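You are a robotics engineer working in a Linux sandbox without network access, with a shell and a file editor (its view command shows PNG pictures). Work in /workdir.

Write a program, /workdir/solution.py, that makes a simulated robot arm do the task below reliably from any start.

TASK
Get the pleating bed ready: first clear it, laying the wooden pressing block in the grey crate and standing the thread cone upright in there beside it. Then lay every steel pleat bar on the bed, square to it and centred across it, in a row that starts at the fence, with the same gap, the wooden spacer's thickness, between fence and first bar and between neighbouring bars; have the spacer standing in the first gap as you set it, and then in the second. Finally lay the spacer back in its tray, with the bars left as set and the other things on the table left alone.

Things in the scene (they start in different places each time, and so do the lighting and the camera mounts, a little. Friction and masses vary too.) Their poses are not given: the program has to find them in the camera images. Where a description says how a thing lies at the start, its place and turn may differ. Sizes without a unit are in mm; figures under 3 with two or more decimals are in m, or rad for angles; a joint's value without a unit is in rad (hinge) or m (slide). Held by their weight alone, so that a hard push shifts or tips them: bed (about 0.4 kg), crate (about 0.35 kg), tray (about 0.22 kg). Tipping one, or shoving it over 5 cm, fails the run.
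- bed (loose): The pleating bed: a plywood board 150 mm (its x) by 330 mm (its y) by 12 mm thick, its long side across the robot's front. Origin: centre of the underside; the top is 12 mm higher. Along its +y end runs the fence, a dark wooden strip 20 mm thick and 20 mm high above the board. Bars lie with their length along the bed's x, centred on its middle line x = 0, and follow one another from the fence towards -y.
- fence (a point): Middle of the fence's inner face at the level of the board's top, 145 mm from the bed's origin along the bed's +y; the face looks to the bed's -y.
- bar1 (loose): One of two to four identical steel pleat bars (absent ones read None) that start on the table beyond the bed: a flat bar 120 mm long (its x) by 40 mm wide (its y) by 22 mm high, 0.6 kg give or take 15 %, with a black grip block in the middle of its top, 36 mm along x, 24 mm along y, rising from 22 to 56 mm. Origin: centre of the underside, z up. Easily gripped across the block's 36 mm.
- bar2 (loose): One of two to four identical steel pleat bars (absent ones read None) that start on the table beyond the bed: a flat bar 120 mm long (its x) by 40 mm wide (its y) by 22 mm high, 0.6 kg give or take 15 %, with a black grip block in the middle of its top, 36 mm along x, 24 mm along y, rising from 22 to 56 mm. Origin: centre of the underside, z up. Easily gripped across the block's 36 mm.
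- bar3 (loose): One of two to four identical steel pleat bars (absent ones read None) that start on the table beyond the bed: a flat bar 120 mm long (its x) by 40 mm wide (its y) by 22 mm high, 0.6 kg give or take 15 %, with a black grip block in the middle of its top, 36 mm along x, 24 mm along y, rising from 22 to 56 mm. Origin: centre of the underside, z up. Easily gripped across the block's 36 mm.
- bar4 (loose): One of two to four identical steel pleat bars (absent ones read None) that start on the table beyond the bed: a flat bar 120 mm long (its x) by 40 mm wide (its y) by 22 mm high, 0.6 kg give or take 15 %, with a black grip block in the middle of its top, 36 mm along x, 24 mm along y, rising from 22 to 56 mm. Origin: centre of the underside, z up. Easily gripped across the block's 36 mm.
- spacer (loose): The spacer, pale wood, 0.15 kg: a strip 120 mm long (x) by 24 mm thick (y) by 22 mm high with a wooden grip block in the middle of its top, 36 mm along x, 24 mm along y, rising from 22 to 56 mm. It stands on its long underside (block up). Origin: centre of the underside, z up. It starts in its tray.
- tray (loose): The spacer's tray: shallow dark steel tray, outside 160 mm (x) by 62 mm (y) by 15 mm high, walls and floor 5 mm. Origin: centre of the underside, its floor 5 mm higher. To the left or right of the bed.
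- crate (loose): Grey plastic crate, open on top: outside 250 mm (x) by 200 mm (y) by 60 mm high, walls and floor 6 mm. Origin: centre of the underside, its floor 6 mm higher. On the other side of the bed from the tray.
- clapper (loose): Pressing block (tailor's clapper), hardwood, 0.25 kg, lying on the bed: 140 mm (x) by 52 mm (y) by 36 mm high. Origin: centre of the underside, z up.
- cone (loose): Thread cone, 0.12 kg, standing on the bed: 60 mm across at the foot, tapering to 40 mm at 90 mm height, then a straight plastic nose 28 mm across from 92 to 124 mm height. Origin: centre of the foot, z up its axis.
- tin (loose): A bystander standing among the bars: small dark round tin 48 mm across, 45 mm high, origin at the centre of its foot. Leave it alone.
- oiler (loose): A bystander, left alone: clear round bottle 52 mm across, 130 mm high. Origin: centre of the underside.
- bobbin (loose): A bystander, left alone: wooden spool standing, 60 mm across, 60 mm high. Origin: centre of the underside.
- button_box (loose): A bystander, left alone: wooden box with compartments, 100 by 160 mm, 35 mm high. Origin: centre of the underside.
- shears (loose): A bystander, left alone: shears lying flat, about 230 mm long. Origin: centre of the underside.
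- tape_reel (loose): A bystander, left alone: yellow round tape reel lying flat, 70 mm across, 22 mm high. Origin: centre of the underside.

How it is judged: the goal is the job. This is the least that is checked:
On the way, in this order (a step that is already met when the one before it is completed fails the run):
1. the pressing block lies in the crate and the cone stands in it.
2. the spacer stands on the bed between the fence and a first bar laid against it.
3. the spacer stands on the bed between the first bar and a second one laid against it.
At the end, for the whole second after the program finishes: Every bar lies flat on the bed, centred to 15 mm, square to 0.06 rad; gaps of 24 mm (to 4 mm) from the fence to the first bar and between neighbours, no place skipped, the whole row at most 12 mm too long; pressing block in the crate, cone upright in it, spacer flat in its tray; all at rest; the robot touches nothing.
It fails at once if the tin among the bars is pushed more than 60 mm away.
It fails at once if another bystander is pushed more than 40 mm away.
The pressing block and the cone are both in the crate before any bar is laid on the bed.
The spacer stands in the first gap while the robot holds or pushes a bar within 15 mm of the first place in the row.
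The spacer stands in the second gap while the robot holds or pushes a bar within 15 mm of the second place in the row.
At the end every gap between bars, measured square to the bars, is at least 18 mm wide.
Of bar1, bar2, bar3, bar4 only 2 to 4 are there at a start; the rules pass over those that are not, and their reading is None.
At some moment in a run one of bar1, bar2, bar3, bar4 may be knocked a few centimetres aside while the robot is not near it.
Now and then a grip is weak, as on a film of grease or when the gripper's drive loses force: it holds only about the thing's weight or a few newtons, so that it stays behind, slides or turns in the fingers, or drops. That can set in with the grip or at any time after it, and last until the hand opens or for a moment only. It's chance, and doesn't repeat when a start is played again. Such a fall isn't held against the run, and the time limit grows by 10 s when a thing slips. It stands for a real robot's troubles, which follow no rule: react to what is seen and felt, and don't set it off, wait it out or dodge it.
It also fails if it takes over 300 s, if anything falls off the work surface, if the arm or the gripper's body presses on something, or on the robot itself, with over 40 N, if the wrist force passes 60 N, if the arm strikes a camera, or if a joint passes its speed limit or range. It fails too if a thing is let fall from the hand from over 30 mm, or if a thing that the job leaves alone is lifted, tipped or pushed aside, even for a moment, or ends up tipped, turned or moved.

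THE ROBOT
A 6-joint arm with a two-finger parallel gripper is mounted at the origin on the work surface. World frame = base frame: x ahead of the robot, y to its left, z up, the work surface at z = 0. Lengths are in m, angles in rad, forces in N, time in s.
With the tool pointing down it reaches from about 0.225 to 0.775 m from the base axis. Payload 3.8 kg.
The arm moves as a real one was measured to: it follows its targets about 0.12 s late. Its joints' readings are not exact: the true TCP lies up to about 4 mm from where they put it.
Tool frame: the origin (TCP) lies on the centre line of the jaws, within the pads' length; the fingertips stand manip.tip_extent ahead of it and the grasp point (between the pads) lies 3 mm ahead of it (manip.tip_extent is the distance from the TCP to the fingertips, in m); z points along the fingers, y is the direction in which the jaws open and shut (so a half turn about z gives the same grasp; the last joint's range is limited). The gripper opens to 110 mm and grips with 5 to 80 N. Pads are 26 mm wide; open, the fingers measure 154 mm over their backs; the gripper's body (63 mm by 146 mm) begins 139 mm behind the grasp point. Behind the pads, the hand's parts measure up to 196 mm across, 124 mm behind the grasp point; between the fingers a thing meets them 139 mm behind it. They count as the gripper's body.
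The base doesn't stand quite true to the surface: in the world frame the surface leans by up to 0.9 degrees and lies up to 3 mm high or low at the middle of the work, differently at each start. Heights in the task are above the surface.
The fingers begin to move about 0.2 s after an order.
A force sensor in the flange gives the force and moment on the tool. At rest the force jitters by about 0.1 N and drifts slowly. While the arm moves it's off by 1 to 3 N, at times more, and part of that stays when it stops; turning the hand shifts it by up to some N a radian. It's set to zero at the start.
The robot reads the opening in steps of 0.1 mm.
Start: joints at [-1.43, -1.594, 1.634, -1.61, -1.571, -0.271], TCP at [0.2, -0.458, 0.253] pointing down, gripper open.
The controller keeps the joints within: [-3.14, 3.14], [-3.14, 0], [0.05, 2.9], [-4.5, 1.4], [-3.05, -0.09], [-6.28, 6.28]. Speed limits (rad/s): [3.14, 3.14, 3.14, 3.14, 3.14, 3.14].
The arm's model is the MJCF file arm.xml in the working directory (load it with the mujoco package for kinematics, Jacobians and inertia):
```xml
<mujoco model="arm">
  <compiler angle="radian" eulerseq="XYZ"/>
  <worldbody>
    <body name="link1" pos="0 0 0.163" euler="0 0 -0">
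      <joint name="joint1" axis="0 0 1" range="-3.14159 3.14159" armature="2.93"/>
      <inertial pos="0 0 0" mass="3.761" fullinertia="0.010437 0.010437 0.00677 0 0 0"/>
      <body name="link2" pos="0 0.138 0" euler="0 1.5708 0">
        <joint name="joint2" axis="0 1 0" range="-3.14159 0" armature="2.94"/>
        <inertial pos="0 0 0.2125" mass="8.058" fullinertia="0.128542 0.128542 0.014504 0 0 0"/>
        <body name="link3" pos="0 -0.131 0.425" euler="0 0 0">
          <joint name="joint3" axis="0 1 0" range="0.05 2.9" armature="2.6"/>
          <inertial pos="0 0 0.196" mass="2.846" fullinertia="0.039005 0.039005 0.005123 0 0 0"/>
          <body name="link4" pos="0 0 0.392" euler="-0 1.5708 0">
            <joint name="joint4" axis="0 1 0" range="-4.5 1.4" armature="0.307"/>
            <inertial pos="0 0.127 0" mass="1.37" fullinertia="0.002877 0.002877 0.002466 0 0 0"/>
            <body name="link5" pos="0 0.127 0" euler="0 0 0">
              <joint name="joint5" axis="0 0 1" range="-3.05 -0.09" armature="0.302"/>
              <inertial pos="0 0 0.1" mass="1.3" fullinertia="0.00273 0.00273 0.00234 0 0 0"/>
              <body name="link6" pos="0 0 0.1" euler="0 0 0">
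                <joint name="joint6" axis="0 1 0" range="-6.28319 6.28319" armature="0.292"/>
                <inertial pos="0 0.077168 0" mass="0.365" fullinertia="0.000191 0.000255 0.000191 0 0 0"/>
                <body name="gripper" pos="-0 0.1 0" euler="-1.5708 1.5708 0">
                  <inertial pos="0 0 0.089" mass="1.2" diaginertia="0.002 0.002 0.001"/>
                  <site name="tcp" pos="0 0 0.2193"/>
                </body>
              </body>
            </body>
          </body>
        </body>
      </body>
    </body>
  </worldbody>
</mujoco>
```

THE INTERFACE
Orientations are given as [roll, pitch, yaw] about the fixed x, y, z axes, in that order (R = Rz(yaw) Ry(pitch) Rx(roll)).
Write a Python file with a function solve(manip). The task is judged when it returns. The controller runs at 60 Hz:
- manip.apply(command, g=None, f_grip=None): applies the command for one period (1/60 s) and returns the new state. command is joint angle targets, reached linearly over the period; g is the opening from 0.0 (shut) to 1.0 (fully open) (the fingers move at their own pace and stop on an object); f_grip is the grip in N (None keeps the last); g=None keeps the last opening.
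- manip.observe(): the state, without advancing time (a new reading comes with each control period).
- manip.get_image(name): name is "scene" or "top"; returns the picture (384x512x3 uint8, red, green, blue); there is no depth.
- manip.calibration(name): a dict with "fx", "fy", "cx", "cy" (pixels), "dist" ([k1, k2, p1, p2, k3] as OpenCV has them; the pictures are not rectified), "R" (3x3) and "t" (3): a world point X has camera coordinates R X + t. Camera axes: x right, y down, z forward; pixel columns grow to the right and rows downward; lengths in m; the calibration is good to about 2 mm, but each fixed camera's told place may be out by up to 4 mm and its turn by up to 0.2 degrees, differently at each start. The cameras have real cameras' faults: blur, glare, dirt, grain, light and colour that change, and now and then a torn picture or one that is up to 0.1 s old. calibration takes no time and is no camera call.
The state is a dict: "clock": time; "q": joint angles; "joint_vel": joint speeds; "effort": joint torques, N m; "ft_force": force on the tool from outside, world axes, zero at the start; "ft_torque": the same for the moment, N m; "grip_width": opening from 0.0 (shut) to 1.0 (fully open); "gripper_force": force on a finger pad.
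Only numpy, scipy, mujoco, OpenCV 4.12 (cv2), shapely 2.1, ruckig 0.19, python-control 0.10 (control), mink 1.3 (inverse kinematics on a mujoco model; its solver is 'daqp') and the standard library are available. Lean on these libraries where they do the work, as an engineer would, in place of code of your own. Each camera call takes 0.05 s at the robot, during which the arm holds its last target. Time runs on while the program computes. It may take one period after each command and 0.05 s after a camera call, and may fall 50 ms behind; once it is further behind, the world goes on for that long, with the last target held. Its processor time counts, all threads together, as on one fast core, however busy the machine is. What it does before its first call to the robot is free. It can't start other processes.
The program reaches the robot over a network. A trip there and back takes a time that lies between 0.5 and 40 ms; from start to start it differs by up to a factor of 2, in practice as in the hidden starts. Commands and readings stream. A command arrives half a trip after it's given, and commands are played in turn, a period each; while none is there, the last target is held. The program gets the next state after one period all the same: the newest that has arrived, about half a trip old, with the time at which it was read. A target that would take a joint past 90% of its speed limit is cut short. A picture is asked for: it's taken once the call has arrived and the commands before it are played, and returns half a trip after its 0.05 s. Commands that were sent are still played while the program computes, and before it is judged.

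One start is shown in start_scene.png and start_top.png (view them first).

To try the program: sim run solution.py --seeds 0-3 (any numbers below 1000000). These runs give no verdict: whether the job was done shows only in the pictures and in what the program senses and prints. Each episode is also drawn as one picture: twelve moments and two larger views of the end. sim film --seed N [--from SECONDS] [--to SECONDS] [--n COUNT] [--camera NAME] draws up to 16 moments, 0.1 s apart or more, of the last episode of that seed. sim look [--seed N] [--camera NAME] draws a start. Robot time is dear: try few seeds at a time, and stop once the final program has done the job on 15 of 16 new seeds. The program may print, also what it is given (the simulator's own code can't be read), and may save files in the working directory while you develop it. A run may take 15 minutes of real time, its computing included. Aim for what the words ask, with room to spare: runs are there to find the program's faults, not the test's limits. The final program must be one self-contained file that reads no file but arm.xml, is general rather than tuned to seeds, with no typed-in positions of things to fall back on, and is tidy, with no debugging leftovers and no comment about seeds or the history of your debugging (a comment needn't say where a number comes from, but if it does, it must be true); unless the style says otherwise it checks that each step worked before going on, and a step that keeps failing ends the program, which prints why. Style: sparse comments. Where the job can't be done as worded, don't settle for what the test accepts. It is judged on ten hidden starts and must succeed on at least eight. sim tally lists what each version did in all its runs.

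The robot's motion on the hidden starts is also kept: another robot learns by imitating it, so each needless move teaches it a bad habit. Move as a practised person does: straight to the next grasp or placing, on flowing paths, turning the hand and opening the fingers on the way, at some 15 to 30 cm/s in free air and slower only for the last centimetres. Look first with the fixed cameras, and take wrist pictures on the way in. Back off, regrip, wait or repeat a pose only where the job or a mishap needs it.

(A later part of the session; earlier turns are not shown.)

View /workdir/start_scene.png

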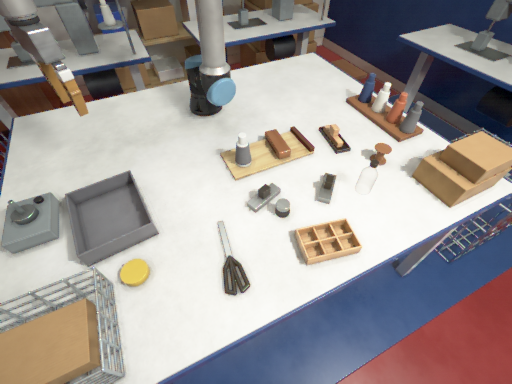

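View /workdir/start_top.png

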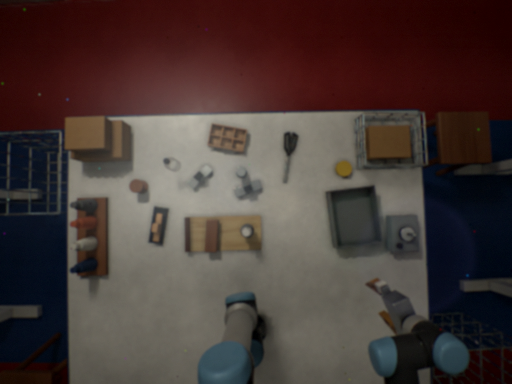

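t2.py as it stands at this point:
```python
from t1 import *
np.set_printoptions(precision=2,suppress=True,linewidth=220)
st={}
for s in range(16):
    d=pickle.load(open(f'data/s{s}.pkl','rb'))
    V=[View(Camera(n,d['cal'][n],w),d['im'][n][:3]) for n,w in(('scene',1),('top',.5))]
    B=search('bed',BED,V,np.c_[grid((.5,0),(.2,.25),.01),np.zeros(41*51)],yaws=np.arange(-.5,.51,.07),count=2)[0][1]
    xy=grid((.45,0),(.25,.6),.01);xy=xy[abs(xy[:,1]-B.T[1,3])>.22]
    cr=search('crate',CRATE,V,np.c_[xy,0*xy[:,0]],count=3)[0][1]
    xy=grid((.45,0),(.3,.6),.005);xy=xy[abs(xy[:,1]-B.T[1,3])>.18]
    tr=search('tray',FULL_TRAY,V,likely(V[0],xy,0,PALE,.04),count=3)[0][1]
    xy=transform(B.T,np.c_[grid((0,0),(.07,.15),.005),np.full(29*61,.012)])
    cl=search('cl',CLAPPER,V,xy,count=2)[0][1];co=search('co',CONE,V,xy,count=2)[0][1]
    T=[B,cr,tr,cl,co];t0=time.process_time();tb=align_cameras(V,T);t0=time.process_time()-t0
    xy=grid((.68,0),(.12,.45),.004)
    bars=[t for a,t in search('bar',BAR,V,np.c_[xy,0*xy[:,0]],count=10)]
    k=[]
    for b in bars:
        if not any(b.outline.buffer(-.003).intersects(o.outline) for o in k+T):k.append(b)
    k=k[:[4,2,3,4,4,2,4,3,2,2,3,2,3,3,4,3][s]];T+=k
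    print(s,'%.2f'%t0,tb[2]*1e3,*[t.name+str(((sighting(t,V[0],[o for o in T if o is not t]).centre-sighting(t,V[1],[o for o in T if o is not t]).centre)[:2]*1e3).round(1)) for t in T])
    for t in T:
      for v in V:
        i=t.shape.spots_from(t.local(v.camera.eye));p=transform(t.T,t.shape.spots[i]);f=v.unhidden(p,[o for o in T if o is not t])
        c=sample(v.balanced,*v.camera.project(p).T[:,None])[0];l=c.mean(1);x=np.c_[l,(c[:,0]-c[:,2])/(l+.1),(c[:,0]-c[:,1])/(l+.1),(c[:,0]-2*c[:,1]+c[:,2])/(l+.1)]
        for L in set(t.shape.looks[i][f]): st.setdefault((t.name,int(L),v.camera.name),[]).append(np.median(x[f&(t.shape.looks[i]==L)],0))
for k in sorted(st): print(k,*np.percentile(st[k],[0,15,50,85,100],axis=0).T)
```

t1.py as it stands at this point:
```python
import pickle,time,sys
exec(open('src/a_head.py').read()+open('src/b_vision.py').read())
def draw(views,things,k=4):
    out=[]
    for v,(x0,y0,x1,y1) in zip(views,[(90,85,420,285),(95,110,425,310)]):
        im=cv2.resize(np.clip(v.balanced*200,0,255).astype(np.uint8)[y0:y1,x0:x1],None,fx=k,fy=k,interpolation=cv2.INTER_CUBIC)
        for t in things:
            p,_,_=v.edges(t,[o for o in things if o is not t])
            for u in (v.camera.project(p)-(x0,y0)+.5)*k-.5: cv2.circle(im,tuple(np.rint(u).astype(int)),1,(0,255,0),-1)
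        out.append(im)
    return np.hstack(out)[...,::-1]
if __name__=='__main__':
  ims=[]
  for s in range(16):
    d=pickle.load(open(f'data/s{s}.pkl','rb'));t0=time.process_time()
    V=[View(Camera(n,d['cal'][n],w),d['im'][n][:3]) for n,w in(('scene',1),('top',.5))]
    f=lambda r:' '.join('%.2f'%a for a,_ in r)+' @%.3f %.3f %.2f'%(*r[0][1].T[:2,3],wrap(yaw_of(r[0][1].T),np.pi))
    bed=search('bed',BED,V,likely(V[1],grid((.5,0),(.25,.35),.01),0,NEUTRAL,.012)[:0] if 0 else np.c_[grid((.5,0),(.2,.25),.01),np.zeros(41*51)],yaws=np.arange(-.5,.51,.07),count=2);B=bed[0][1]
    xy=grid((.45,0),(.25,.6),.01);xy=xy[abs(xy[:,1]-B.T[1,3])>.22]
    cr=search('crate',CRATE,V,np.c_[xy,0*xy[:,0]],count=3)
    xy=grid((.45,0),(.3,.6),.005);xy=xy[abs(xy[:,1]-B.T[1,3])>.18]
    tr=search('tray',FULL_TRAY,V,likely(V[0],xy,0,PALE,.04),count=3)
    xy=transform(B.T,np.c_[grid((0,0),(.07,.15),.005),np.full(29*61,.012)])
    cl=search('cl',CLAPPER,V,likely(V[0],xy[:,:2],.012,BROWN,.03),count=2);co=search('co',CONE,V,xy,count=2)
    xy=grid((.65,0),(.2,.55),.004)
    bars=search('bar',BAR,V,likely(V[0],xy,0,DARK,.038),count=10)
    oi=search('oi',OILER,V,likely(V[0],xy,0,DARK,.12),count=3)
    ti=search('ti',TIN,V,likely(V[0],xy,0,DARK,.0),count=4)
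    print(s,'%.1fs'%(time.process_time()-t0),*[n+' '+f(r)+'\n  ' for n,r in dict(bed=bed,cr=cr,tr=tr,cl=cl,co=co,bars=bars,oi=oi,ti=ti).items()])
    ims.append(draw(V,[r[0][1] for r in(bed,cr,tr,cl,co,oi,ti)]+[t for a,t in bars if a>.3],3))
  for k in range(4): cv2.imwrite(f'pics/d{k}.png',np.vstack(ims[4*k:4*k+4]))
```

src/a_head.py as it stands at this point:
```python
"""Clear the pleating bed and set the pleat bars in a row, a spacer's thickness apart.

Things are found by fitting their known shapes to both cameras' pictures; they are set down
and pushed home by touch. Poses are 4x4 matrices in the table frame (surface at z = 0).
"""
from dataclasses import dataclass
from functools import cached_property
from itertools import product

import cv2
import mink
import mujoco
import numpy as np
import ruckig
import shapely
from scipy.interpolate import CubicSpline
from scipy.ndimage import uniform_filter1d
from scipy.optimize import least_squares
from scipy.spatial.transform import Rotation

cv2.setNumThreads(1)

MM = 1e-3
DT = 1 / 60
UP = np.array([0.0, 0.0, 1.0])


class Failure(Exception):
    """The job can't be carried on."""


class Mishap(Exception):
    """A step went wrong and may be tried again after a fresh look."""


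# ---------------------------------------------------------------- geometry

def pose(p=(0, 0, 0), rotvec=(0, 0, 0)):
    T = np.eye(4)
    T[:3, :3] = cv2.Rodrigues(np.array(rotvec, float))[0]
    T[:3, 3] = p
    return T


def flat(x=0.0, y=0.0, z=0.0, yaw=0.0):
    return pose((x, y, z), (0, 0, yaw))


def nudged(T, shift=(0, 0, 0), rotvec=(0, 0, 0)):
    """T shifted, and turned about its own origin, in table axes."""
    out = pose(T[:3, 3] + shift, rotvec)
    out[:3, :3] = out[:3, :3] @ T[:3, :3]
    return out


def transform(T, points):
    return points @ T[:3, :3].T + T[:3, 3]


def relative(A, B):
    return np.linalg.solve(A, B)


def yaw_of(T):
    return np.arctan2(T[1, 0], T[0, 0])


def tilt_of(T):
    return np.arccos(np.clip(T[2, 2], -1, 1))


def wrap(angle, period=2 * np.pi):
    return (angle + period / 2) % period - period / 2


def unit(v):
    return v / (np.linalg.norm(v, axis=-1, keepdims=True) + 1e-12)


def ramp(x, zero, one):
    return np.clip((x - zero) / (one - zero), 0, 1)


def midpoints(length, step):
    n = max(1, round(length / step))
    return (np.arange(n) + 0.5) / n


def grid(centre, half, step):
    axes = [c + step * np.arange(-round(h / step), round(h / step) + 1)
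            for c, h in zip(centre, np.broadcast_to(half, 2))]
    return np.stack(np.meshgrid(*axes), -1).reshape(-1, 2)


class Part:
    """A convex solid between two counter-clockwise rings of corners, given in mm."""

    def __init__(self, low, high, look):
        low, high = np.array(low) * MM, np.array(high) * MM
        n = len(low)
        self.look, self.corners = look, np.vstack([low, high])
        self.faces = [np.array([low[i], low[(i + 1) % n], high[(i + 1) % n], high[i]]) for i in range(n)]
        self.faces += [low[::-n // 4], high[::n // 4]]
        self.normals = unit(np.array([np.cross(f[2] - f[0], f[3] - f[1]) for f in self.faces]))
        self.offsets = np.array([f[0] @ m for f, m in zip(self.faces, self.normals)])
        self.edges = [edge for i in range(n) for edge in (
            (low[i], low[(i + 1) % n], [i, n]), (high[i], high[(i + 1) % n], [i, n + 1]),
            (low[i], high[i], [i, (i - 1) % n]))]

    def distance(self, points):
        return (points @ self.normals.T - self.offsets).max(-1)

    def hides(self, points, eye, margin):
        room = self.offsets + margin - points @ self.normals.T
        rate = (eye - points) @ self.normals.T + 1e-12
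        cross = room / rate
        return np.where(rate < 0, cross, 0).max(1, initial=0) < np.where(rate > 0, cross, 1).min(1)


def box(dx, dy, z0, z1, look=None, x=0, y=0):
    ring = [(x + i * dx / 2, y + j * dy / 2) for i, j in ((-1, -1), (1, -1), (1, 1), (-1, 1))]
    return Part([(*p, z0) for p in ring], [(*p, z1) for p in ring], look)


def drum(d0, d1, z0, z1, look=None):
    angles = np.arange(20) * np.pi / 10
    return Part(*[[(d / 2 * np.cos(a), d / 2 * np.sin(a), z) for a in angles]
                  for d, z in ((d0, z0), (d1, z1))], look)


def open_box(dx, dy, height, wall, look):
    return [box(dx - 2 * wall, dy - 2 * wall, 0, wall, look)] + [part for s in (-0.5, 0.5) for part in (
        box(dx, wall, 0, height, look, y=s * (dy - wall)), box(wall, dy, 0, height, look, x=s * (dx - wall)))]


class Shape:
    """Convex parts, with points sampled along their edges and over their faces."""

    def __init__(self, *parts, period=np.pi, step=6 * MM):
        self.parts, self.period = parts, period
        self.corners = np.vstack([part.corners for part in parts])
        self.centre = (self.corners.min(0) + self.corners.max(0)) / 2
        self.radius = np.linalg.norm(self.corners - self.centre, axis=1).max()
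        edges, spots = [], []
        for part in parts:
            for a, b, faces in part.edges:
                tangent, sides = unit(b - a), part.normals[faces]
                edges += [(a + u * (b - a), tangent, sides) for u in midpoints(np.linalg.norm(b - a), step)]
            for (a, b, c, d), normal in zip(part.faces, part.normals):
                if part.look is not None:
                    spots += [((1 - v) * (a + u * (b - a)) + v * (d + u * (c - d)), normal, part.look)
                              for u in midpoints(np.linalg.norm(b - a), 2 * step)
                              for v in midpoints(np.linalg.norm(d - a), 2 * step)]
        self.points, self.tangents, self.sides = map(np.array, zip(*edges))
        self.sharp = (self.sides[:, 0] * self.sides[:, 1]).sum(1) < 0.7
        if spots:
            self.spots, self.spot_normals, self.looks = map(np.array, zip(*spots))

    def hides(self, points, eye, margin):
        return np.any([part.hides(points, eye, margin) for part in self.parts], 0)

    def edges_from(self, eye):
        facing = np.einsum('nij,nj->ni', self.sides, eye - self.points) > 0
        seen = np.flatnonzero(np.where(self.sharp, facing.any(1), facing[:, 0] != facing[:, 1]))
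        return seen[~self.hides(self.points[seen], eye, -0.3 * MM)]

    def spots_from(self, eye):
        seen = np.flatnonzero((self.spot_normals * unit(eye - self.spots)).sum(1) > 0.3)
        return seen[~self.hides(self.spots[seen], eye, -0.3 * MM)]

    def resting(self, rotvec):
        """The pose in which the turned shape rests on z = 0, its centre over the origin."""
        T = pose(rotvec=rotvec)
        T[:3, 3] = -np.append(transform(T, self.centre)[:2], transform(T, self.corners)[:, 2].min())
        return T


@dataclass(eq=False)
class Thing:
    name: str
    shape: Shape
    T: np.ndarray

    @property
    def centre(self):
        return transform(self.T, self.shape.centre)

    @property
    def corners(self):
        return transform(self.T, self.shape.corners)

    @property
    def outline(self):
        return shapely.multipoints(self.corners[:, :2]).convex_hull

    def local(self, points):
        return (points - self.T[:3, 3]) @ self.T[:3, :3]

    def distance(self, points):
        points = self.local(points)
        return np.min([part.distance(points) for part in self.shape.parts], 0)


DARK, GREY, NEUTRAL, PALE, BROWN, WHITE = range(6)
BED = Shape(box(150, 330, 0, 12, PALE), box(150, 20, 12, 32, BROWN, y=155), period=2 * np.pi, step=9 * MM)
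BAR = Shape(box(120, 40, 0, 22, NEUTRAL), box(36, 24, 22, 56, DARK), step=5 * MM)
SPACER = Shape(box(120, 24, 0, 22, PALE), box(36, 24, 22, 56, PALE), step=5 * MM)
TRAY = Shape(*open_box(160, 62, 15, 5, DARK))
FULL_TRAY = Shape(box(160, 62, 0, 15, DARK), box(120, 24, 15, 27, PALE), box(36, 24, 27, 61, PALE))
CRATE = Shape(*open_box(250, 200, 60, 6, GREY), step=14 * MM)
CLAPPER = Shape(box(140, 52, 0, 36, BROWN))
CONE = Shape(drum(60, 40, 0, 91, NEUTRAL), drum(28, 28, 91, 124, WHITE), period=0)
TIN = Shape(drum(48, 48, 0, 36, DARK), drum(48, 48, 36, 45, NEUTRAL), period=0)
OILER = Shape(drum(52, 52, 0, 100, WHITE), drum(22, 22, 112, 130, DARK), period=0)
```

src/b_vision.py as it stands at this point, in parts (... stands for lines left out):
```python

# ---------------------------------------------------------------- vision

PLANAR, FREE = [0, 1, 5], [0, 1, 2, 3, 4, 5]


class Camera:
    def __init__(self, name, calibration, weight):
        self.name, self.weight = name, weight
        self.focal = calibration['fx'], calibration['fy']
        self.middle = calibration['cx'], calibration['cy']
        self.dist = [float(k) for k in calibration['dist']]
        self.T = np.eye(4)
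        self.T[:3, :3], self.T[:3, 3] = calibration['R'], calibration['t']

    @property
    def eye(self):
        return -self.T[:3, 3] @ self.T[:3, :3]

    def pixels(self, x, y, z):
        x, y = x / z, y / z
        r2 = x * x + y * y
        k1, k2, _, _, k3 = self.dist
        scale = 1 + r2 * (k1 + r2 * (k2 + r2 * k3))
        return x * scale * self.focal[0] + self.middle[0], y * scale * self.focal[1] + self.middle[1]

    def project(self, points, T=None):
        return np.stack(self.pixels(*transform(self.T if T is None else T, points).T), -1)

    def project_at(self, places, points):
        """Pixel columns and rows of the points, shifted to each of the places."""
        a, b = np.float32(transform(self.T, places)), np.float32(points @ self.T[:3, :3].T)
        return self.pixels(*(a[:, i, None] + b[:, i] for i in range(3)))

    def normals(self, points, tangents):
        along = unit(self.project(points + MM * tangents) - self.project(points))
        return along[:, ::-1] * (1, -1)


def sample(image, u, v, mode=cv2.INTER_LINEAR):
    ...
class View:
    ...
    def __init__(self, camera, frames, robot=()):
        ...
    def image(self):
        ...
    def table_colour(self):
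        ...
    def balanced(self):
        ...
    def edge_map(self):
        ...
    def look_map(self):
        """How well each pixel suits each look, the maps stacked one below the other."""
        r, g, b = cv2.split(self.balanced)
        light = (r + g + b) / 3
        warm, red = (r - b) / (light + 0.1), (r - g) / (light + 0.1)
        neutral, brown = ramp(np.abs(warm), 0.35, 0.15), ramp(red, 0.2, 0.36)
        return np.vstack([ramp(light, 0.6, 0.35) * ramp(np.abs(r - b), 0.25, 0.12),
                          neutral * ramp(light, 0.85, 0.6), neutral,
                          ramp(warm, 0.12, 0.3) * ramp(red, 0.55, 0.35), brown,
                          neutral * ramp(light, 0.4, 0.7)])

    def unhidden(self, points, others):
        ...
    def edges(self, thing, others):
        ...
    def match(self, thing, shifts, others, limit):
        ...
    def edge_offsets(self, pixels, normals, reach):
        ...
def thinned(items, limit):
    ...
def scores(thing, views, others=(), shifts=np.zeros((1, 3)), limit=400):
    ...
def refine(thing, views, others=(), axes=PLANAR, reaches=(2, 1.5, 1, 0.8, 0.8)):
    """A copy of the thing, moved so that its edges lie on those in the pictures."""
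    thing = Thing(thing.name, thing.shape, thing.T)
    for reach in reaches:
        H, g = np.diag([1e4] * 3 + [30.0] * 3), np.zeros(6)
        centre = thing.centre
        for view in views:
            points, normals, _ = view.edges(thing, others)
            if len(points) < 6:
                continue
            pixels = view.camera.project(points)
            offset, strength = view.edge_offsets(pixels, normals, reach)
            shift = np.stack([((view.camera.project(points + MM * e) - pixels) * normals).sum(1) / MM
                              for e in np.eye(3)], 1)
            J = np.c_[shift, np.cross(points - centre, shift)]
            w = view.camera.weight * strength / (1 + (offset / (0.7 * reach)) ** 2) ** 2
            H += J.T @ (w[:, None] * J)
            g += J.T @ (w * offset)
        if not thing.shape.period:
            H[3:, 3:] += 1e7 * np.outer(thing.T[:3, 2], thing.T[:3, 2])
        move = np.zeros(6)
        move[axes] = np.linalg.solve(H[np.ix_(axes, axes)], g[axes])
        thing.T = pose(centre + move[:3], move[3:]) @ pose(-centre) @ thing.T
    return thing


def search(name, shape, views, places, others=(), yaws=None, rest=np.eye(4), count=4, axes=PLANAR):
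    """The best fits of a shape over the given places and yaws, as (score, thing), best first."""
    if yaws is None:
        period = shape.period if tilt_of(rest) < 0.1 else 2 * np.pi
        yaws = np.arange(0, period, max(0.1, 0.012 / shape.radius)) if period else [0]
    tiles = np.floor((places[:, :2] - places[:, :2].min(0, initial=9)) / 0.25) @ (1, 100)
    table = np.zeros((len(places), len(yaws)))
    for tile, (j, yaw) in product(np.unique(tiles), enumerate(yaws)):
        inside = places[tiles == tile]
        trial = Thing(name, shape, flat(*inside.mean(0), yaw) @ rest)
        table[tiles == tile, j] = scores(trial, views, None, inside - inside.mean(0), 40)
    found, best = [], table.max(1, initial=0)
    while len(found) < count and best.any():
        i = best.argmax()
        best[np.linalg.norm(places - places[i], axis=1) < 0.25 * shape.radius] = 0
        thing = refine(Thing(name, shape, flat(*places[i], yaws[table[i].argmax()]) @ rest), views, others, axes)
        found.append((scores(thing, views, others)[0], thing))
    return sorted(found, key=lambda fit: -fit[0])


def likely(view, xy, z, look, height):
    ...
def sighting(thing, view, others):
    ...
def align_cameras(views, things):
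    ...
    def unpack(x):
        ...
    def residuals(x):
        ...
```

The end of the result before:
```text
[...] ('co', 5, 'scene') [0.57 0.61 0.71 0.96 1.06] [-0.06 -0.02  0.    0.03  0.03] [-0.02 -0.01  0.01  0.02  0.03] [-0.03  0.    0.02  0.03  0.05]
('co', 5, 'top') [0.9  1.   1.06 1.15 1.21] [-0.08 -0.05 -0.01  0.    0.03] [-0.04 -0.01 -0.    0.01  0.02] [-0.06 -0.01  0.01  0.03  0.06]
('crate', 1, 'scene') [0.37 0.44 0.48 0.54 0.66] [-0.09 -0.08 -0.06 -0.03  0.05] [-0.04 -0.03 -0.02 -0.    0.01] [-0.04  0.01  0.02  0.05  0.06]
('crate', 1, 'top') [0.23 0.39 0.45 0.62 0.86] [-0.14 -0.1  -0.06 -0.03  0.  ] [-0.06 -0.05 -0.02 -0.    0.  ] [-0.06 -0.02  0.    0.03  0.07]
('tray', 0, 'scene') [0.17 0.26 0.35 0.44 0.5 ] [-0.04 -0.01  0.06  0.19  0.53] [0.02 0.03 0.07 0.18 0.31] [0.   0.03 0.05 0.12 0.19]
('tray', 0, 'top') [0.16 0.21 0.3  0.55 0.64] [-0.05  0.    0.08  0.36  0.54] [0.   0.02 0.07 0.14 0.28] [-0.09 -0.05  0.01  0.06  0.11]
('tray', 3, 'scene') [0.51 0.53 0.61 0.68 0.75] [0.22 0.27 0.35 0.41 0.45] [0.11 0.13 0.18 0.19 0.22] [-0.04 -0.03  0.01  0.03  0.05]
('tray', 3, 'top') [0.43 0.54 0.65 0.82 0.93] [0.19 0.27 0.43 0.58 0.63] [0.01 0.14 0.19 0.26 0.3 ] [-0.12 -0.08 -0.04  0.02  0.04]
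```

```bash
cd /workdir; cat > t3.py <<'E'
from t1 import *
def crop(v,t,others,k=8,h=22):
    c=np.rint(v.camera.project(t.centre)).astype(int);x0,y0=c-h
    im=cv2.resize(np.clip(v.balanced*200,0,255).astype(np.uint8)[y0:y0+2*h,x0:x0+2*h],None,fx=k,fy=k,interpolation=cv2.INTER_NEAREST)
    p,_,_=v.edges(t,others)
    for u in (v.camera.project(p)-(x0,y0)+.5)*k-.5: cv2.circle(im,tuple(np.rint(u).astype(int)),1,(0,255,0),-1)
    return im[...,::-1]
E
sed -i 's/^from t1/from t3/; s/^st={}/st={};rows=[];sv={}/; s/^    for t in T:$/    sv[s]=[(t.name,t.T) for t in T]\n    if s in(0,1,3,13,14):rows.append(np.hstack([crop(v,sighting(t,v,[o for o in T if o is not t]),[],7) for t in (T[2],T[-2],T[-1]) for v in V]))\n    for t in T:/' t2.py; echo "cv2.imwrite('pics/z.png',np.vstack(rows));pickle.dump(sv,open('data/poses.pkl','wb'))" >> t2.py; OMP_NUM_THREADS=1 python t2.py >/dev/null
```

View /workdir/pics/z.png

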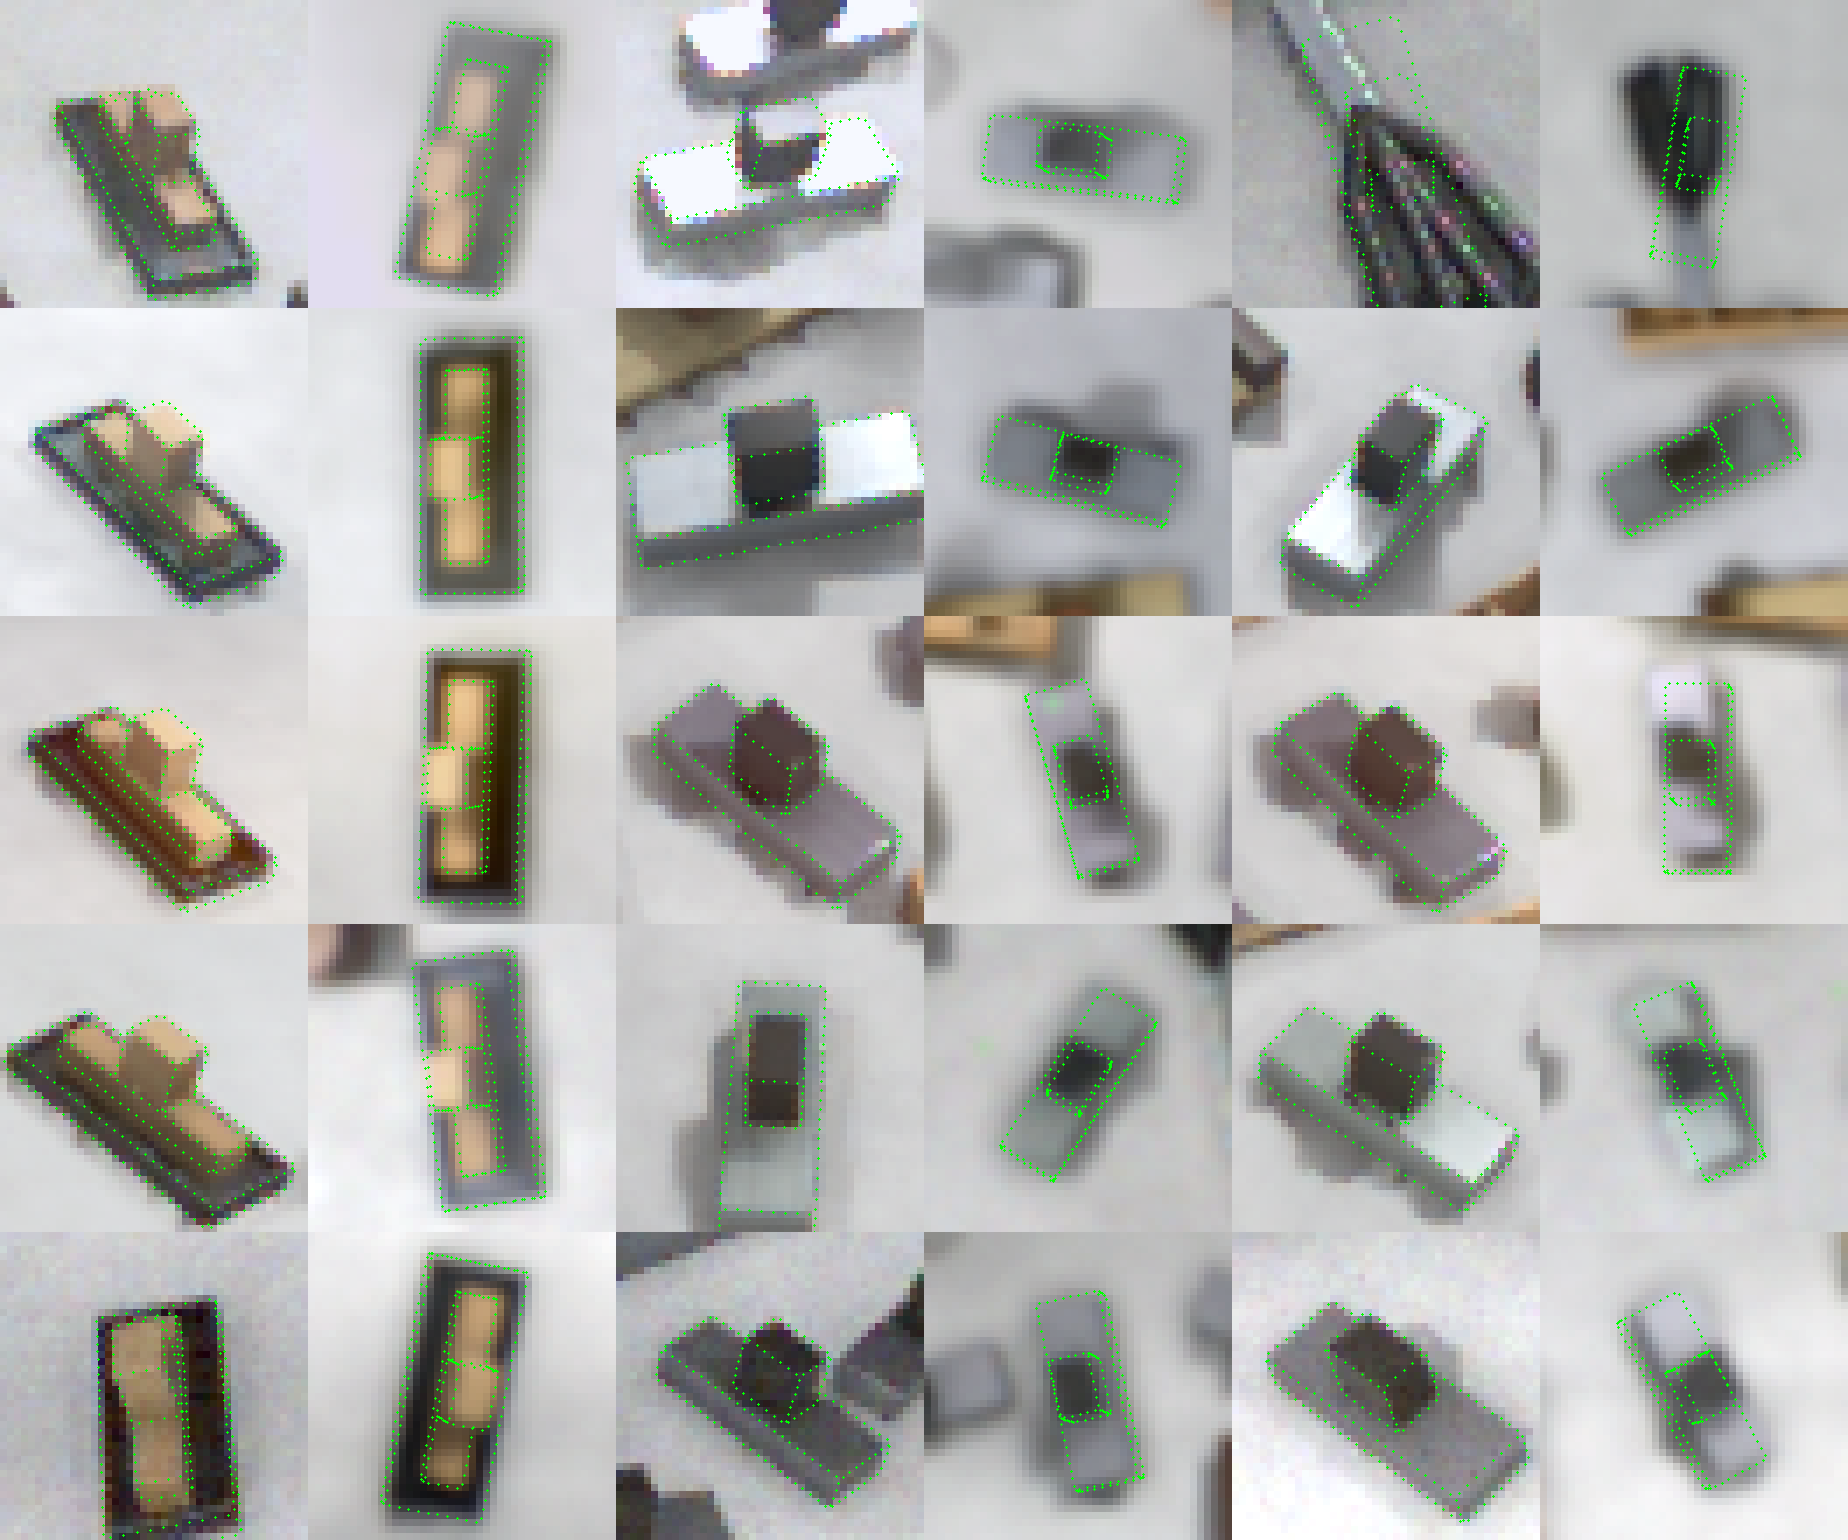

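```bash
cd /workdir; python - <<'E'
s=open('src/a_head.py').read()
s=s.replace('''

def box(dx''','''
    def cast(self, eye, rays, margin):
        """Depth at which each ray (a column) enters the solid, and the face it enters by."""
        rate = np.float32(self.normals) @ rays + np.float32(1e-12)
        cross = np.float32(self.offsets + margin - self.normals @ eye)[:, None] / rate
        entries = np.where(rate < 0, cross, 0)
        depth = entries.max(0)
        depth[depth > np.where(rate > 0, cross, FAR).min(0)] = FAR
        return depth, self.face_labels[entries.argmax(0)]


def box(dx''',1)
s=s.replace('''        self.edges = [edge''','''        self.face_labels = np.r_[np.arange(n) if n == 4 else np.zeros(n, int), 4, 5]
        self.edges = [edge''')
s=s.replace("DT = 1 / 60\n","DT = 1 / 60\nFAR = 9.0\n")
s=s.replace('''

DARK, GREY''','''
    def paint(self, eye, rays, depth, labels, first, margin=0):
        """Draw the thing's faces into a depth buffer, labelled from `first` on."""
        eye, rays = self.local(eye), np.float32(self.T[:3, :3].T) @ rays
        for i, part in enumerate(self.shape.parts):
            offset = np.float32(part.corners.mean(0) - eye)
            size = np.linalg.norm(np.ptp(part.corners, axis=0)) / 2 + 2 * margin
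            near = np.flatnonzero(offset @ offset - (offset @ rays) ** 2 < size ** 2)
            hit, face = part.cast(eye, rays[:, near], margin)
            front = hit < depth[near]
            depth[near[front]], labels[near[front]] = hit[front], first + 6 * i + face[front]


DARK, GREY''')
open('src/a_head.py','w').write(s)
s=open('src/b_vision.py').read()
s=s.replace('''calibration, weight):
        self.name, self.weight = name, weight''','''calibration, weight, blur):
        self.name, self.weight, self.blur = name, weight, blur''')
s=s.replace('''    def normals(self''','''    def rays(self, u, v):
        x, y = (u.ravel() - self.middle[0]) / self.focal[0], (v.ravel() - self.middle[1]) / self.focal[1]
        scale = self.distortion(x, y)
        return np.float32(self.T[:3, :3].T @ ([x, y, scale] / np.sqrt(x * x + y * y + scale * scale)))

    def normals(self''')
s=s.replace('''    def pixels(self, x, y, z):
        x, y = x / z, y / z
        r2 = x * x + y * y
        k1, k2, _, _, k3 = self.dist
        scale = 1 + r2 * (k1 + r2 * (k2 + r2 * k3))
''','''    def distortion(self, x, y):
        r2 = x * x + y * y
        k1, k2, _, _, k3 = self.dist
        return 1 + r2 * (k1 + r2 * (k2 + r2 * k3))

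    def pixels(self, x, y, z):
        x, y = x / z, y / z
        scale = self.distortion(x, y)
''')
s=s.replace('''
def search(''','''
GAMMA=1.;LUM=.5;SP=5;RID=.3
class Patch:
    """The part of a picture around a thing, to be compared with a rendering of the thing.

    Every face takes whatever smoothly varying colour suits it, so only the geometry is tested.
    """
    SUB = 3
    OTHERS, ROBOT = 100, 5000

    def __init__(self, view, thing, others):
        self.camera = camera = view.camera
        corners = camera.project(thing.corners)
        size = np.array(view.image.shape[1::-1])
        low = np.clip(corners.min(0).astype(int) - 5, 0, size - 8)
        high = np.clip(corners.max(0).astype(int) + 7, low + 8, size)
        self.size = tuple(high - low)[::-1]
        r, g, b = (np.maximum(view.image[low[1]:high[1], low[0]:high[0]], 1) / view.table_colour).reshape(-1, 3).T ** GAMMA
        self.colours = np.c_[LUM * (r + g + b) / 3, 0.7 * (r - b), 0.4 * (r - 2 * g + b)]
        rows, columns = np.indices(np.multiply(self.size, self.SUB))
        self.pixel_of = (rows // self.SUB * self.size[1] + columns // self.SUB).ravel()
        self.rays = camera.rays(low[0] + (columns + 0.5) / self.SUB - 0.5, low[1] + (rows + 0.5) / self.SUB - 0.5)
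        self.depth, self.labels = np.full(rows.size, FAR, np.float32), np.full(rows.size, self.OTHERS)
        for i, other in enumerate(others):
            other.paint(camera.eye, self.rays, self.depth, self.labels, self.OTHERS * (i + 2))
        for part in view.robot:
            part.paint(camera.eye, self.rays, self.depth, self.labels, self.ROBOT, 4 * MM)

    def blurred(self, index, channel, count, weights=None):
        image = np.bincount((self.pixel_of[index] * count + channel).ravel(), weights, len(self.colours) * count)
        image = np.float32(image).reshape(*self.size, count)
        return cv2.GaussianBlur(image, (0, 0), self.camera.blur).reshape(-1, count) / self.SUB ** 2

    def equations(self, thing):
        """Normal equations for the small move of the thing that explains the picture best."""
        depth, labels = self.depth.copy(), self.labels.copy()
        thing.paint(self.camera.eye, self.rays, depth, labels, 0)
        present = np.bincount(np.minimum(labels, self.ROBOT, out=labels), minlength=self.ROBOT + 1) > 0
        present[self.ROBOT] = True
        own, labels = present[:self.OTHERS].sum(), (np.cumsum(present) - 1)[labels]
        cover = self.blurred(slice(None), labels, present.sum())
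        rim = np.uint8((np.abs(cover[:, :own] - 0.5) < 0.35).any(1)).reshape(self.size)
        band = np.flatnonzero(cv2.dilate(rim, np.ones((5, 5))).ravel() & (cover[:, -1] < 0.1))
        if len(band) < 40:
            return np.zeros((6, 6)), np.zeros(6)
        cover, colours, uv = cover[band], self.colours[band], np.c_[divmod(band, self.size[1])]
        spacing = max(SP, np.sqrt(len(band)) / 6)
        knots = np.unique(np.rint(uv / spacing) @ (1, 1j)) * spacing
        shade = np.exp(-np.abs((uv @ (1, 1j))[:, None] - knots) ** 2 / spacing ** 2 * 1.5)
        spread = (uv[:, None] - cover.T @ uv / (cover.sum(0)[:, None] + 1e-6)) / 20
        A = np.c_[10 * cover, cover * spread[..., 0], cover * spread[..., 1], shade * cover[:, own:].sum(1)[:, None]]
        w = np.ones((len(band), 1))
        for _ in range(2):
            weighted = w * A
            inverse = np.linalg.inv(weighted.T @ A + RID * np.eye(A.shape[1]))
            fit = inverse @ (weighted.T @ colours)
            miss = colours - A @ fit
            error = (miss ** 2).sum(1, keepdims=True)
            used, w = w, 1 / (1 + error / (6 * np.median(error) + 1e-6))
        J = self.change(thing, depth, labels, own, 10 * fit[:cover.shape[1]])[band]
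        J = (J - A @ (inverse @ (weighted.T @ J))).reshape(-1, 6)
        w = np.repeat(used, 3, 0) / (np.mean(used * error) + 1e-5)
        return J.T @ (w * J), (w * J).T @ miss.ravel()

    def change(self, thing, depth, labels, own, palette):
        """Derivative of the rendering by the six motions of the thing about its centre."""
        indices, values = [], []
        for axis, stride in enumerate((1, self.size[1] * self.SUB)):
            a = np.flatnonzero(labels[:-stride] != labels[stride:])
            front = np.where(depth[a] < depth[a + stride], a, a + stride)
            mine = np.where(labels[a] < own, a, a + stride)
            keep = (labels[mine] < own) & ((labels[front] < own) | (depth[mine] < depth[front] + 4 * MM))
            a, front = a[keep], front[keep]
            points = self.camera.eye + (self.rays[:, front] * depth[front]).T
            shift = self.camera.flow(points)[:, axis]
            motion = np.c_[shift, np.cross(points - thing.centre, shift)] * self.SUB / 2
            step = palette[labels[a]] - palette[labels[a + stride]]
            indices += [a, a + stride]
            values += [(step[:, :, None] * motion[:, None]).ravel()] * 2
        return self.blurred(np.concatenate(indices)[:, None], np.arange(18), 18, np.concatenate(values))


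def polish(thing, views, others=(), axes=PLANAR, rounds=8):
    """A copy of the thing, moved so that its rendering matches the pictures."""
    thing = Thing(thing.name, thing.shape, thing.T)
    patches = [Patch(view, thing, others) for view in views]
    for _ in range(rounds):
        H, g = np.diag([1e5] * 3 + [300.0] * 3), np.zeros(6)
        for patch in patches:
            dH, dg = patch.equations(thing)
            H, g = H + patch.camera.weight ** 3 * dH, g + patch.camera.weight ** 3 * dg
        if advance(thing, H, g, axes) < 0.15 * MM:
            break
    return thing


def advance(thing, H, g, axes):
    """Move the thing by the solution of the normal equations; returns how far that was."""
    if not thing.shape.period:
        H[3:, 3:] += 1e9 * np.outer(thing.T[:3, 2], thing.T[:3, 2])
    move, centre = np.zeros(6), thing.centre
    move[axes] = np.linalg.solve(H[np.ix_(axes, axes)], g[axes])
    thing.T = pose(centre + move[:3], move[3:]) @ pose(-centre) @ thing.T
    return np.linalg.norm(move[:3]) + np.linalg.norm(move[3:]) * thing.shape.radius / 2


def search(''',1)
a=s.index("        if not thing.shape.period:\n            H[3");b=s.index("    return thing",a)
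s=s[:a]+"        advance(thing, H, g, axes)\n"+s[b:]
s=s.replace('''np.stack([((view.camera.project(points + MM * e) - pixels) * normals).sum(1) / MM
                              for e in np.eye(3)], 1)''',"np.einsum('ni,nij->nj', normals, view.camera.flow(points))")
s=s.replace('''    def normals(self''','''    def flow(self, points):
        """Derivative of each point's pixel by its position."""
        return np.stack([self.project(points + MM * e) - self.project(points) for e in np.eye(3)], 2) / MM

    def normals(self''')
s=s.replace("ramp(red, 0.2, 0.36)","ramp(2 * red - warm, 0, 0.07) * ramp(red, 0.04, 0.14)").replace("ramp(warm, 0.12, 0.3) * ramp(red, 0.55, 0.35)","ramp(warm, 0.08, 0.2) * ramp(2 * red - warm, 0.14, 0.05)")
open('src/b_vision.py','w').write(s)
E
cat > t4.py <<'E'
import t1
from t3 import *
np.set_printoptions(precision=2,suppress=True,linewidth=220)
P=pickle.load(open('data/poses.pkl','rb'));SH=dict(bed=BED,crate=CRATE,tray=FULL_TRAY,cl=CLAPPER,co=CONE,bar=BAR)
old=t1.sighting
def sg(t,v,o): return polish(old(t,v,o),[v],o)
t1.sighting=sg
def run(a):
  t1.GAMMA,t1.LUM,t1.SP,t1.RID,b0,b1=a;E={};tt=time.process_time()
  for s in range(16):
    d=pickle.load(open(f'data/s{s}.pkl','rb'))
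    V=[View(Camera(n,d['cal'][n],w,b),d['im'][n][:3]) for n,w,b in(('scene',1,b0),('top',.5,b1))]
    T=[Thing(n,SH[n],X) for n,X in P[s]][:8 if s==0 else 9]
    cache={(id(t),id(v)):sg(t,v,[o for o in T if o is not t]) for t in T for v in V};px={k:v.camera.project(cache[k].centre) for t in T for v in V for k in[(id(t),id(v))]}
    t1.sighting=lambda t,v,o:cache[id(t),id(v)]
    tb=align_cameras(V,T);l=''
    for t in T:
        p=[]
        for v in V:
            r=v.camera.rays(*px[id(t),id(v)][:,None])[:,0];e=v.camera.eye;p.append(e+r*(t.centre[2]-e[2])/r[2])
        e=np.r_[(p[0]-p[1])[:2]*1e3,100*wrap(yaw_of(cache[id(t),id(V[0])].T)-yaw_of(cache[id(t),id(V[1])].T))];E.setdefault(t.name,[]).append(e);l+=t.name+str(e.round(1))
    if len(sys.argv)>1:print(s,l)
  return a,'%.1fs'%(time.process_time()-tt),*[k+str(np.median(np.abs(e),0))+'%.1f'%np.abs(e).max() for k,e in E.items()]
if len(sys.argv)>1: print(*run(eval(sys.argv[1])))
else:
  from multiprocessing import Pool
  for r in Pool(4).map(run,[(1,.5,5,.3,.5,1.2),(2,.5,5,.3,.5,1.2),(1,.25,5,.3,.5,1.2),(1,1,5,.3,.5,1.2),(1,.5,3.5,.1,.5,1.2),(1,.5,5,.3,.7,1.2),(1,.5,5,.3,.5,1.),(1.5,.5,5,.3,.6,1.1)]):print(*r)
E
export OMP_NUM_THREADS=1 OPENBLAS_NUM_THREADS=1; python t4.py "(1,.5,5,.3,.5,1.2)"; python t4.py
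```

```text
0 bed[1.8 2.5 0.3]crate[-1.6 -1.5  0.4]tray[ 1.9 -1.4 -1. ]cl[-2.5  1.9  2. ]co[ 0.6 -1.2  0. ]bar[-0.2  1.5  9.6]bar[ 2.7 -1.2  3. ]bar[-4.5  0.6 -0.2]
1 bed[1.1 0.9 1.1]crate[-1.2 -0.3 -0.1]tray[-1.  -0.2 -0.7]cl[ 0.4  0.5 -2.7]co[ 1.3 -1.1 -5.8]bar[-0.2 -0.9  0.4]bar[-0.2  0.8  3. ]
2 bed[-1.   4.2  0.2]crate[1.5 2.8 2. ]tray[ 1.   1.  -0.8]cl[ 1.5 -2.3 -1.4]co[-1.6 -3.2  5.8]bar[-1.3  1.6 -7.1]bar[ 0.  -1.6 -0.7]bar[-0.1 -1.3  3.5]
3 bed[1.1 1.8 0.1]crate[ 0.1 -2.8  1.4]tray[-1.  -0.7  0.5]cl[ 1.9 -1.5 -0.7]co[-1.9 -2.7 -5.8]bar[-0.8  0.8  6.9]bar[-1.1  2.6 -9. ]bar[  0.3   4.1 -14.8]bar[ 2.7 -0.7  4.9]
4 bed[0.4 0.9 0.2]crate[-2.  -2.1  1.6]tray[-2.9 -0.  -1.7]cl[ 2.7 -2.3 -2.7]co[  0.7   1.2 -11.6]bar[ 0.   1.3 -1.2]bar[ 0.3  0.3 -1.9]bar[ 1.3 -0.7 -1.4]bar[-0.6  0.7 -1.3]
5 bed[-0.4  1.7  1.1]crate[-1.2  1.7  1. ]tray[-1.2 -0.4  2.1]cl[ 2.5 -1.1 -0.3]co[ 0.9 -4.9 -5.8]bar[ 0.7  0.2 -1.9]bar[-0.7  0.7 -5.3]
6 bed[1.4 1.  0.1]crate[-1.9  0.7  0.2]tray[-3.2 -0.2 -0.6]cl[ 0.8 -0.8 -3.7]co[0.8 1.1 5.8]bar[-0.8 -0.4 -0.7]bar[ 0.6 -1.3 -2. ]bar[0.3 0.7 3.9]bar[ 0.7 -0.1  6. ]
7 bed[-1.1  2.   0.3]crate[ 0.7 -1.6  0.7]tray[-0.3 -0.4 -1.7]cl[ 3.1  0.3 -3.5]co[-1.6 -0.2  5.8]bar[ 0.4  0.7 -8.2]bar[ 0.3  0.3 -1.2]bar[-0.7 -0.7 -0.4]
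8 bed[ 0.3 -2.7  1.1]crate[-1.   1.9  0. ]tray[-0.9  0.6  0.6]cl[ 5.2 -1.2 -2.3]co[ 0.2  1.3 -5.8]bar[ 0.7 -0.1 -5.5]bar[ -3.   -1.3 -11.2]
9 bed[1.7 2.6 0.4]crate[-0.2  3.7 -1.3]tray[-1.3 -0.3 -0.7]cl[ 2.2 -3.  -4.5]co[ 0.4 -4.5 -5.8]bar[-1.1  2.   3.2]bar[-1.4 -0.9  0.6]
10 bed[0.9 2.4 1.2]crate[-1.5 -3.5 -0.1]tray[-0.5 -0.8 -0.2]cl[ 1.5  0.8 -0. ]co[ 0.9 -1.  -5.8]bar[ 1.9 -0.9 -0.3]bar[-0.9  2.5 -3.6]bar[-2.2  0.8  2.5]
11 bed[-0.4 -0.6  0.2]crate[-4.6  1.2  0.5]tray[ 1.9  2.  -0.7]cl[ 6.1 -0.5 -0.5]co[0.8 0.1 0. ]bar[-3.6 -2.1  3.2]bar[0.1 0.4 1.8]
12 bed[-0.7  0.9 -0.4]crate[ 0.8 -3.4 -1.7]tray[-0.5 -3.5  1.2]cl[ 3.3  0.  -7.2]co[-1.3  4.2 -5.8]bar[-0.8  0.1  1.7]bar[-0.2 -0.7 -4.6]bar[0.4 1.  0.4]
13 bed[0.4 2.8 0. ]crate[-1.4 -0.1  0.3]tray[-1.7 -0.5 -1.2]cl[ 1.4 -1.7 -1.3]co[-0.1 -2.5  5.8]bar[ 0.4  1.  -1.8]bar[ 0.  -0.7 -1.3]bar[0.8 2.1 4.6]
14 bed[-1.6 -3.3  0.1]crate[ 1.8  2.8 -1.3]tray[ 0.9  0.9 -0.1]cl[-3.1 -1.  -2.4]co[-0.8 -1.3 -0. ]bar[-1.9 -0.1  2.4]bar[  3.5  -0.6 -12.1]bar[-0.2  1.  -1.3]bar[2.8 0.6 1.8]
15 bed[-2.   0.6  1.2]crate[ 2.8  2.1 -0.9]tray[ 2.1  2.1 -1.2]cl[ 0.2 -2.8 -1.6]co[-1.9  0.7 11.6]bar[-0.5 -0.9  5.7]bar[-0.4  0.2  2.9]bar[ 0.5 -1.9 -3.8]
(1, 0.5, 5, 0.3, 0.5, 1.2) 10.8s bed[1.02 1.9  0.29]4.2 crate[1.43 2.   0.83]4.6 tray[1.12 0.66 0.76]3.5 cl[2.37 1.16 2.14]7.2 co[0.84 1.23 5.81]11.6 bar[0.69 0.76 2.89]14.8
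(1, 0.5, 5, 0.3, 0.5, 1.2) 10.9s bed[1.02 1.9  0.29]4.2 crate[1.43 2.   0.83]4.6 tray[1.12 0.66 0.76]3.5 cl[2.37 1.16 2.14]7.2 co[0.84 1.23 5.81]11.6 bar[0.69 0.76 2.89]14.8
(2, 0.5, 5, 0.3, 0.5, 1.2) 10.7s bed[0.87 2.12 0.36]6.9 crate[0.93 1.82 0.6 ]3.8 tray[1.18 0.62 0.65]2.7 cl[2.12 1.25 1.98]8.1 co[0.89 1.62 5.81]11.6 bar[0.76 0.79 2.51]20.1
(1, 0.25, 5, 0.3, 0.5, 1.2) 11.0s bed[1.05 1.3  0.46]2.6 crate[1.42 1.68 0.71]4.7 tray[1.13 1.05 0.59]4.8 cl[2.28 1.44 1.88]8.3 co[0.81 1.43 5.81]11.6 bar[0.74 0.81 2.15]9.4
(1, 1, 5, 0.3, 0.5, 1.2) 11.1s bed[1.   2.18 0.31]5.5 crate[1.35 2.39 0.89]4.2 tray[1.32 0.82 0.66]3.2 cl[2.03 1.63 2.33]9.0 co[0.87 1.51 5.81]11.6 bar[0.62 0.75 3.17]24.1
(1, 0.5, 3.5, 0.1, 0.5, 1.2) 11.0s bed[0.77 2.45 0.33]4.6 crate[1.52 1.61 0.86]9.7 tray[1.19 0.69 0.75]3.3 cl[2.38 1.76 1.6 ]7.5 co[1.28 1.37 5.81]11.6 bar[0.8  0.83 2.11]16.8
(1, 0.5, 5, 0.3, 0.7, 1.2) 11.0s bed[0.84 1.81 0.26]4.1 crate[1.43 1.95 0.95]4.6 tray[1.09 0.68 0.56]3.3 cl[1.78 0.97 1.74]5.7 co[0.97 1.2  5.81]11.6 bar[0.7  0.88 2.89]14.0
(1, 0.5, 5, 0.3, 0.5, 1.0) 10.7s bed[0.95 1.88 0.27]3.6 crate[1.22 1.27 0.79]3.0 tray[1.17 0.74 0.75]3.2 cl[2.5  1.39 2.03]6.9 co[0.74 1.35 5.81]11.6 bar[0.61 0.79 2.29]19.5
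(1.5, 0.5, 5, 0.3, 0.6, 1.1) 10.8s bed[0.85 1.69 0.23]5.7 crate[0.97 1.76 0.77]5.1 tray[1.16 0.7  0.69]2.5 cl[1.89 1.22 1.77]6.6 co[0.88 1.4  5.81]11.6 bar[0.64 0.77 2.37]20.3
```

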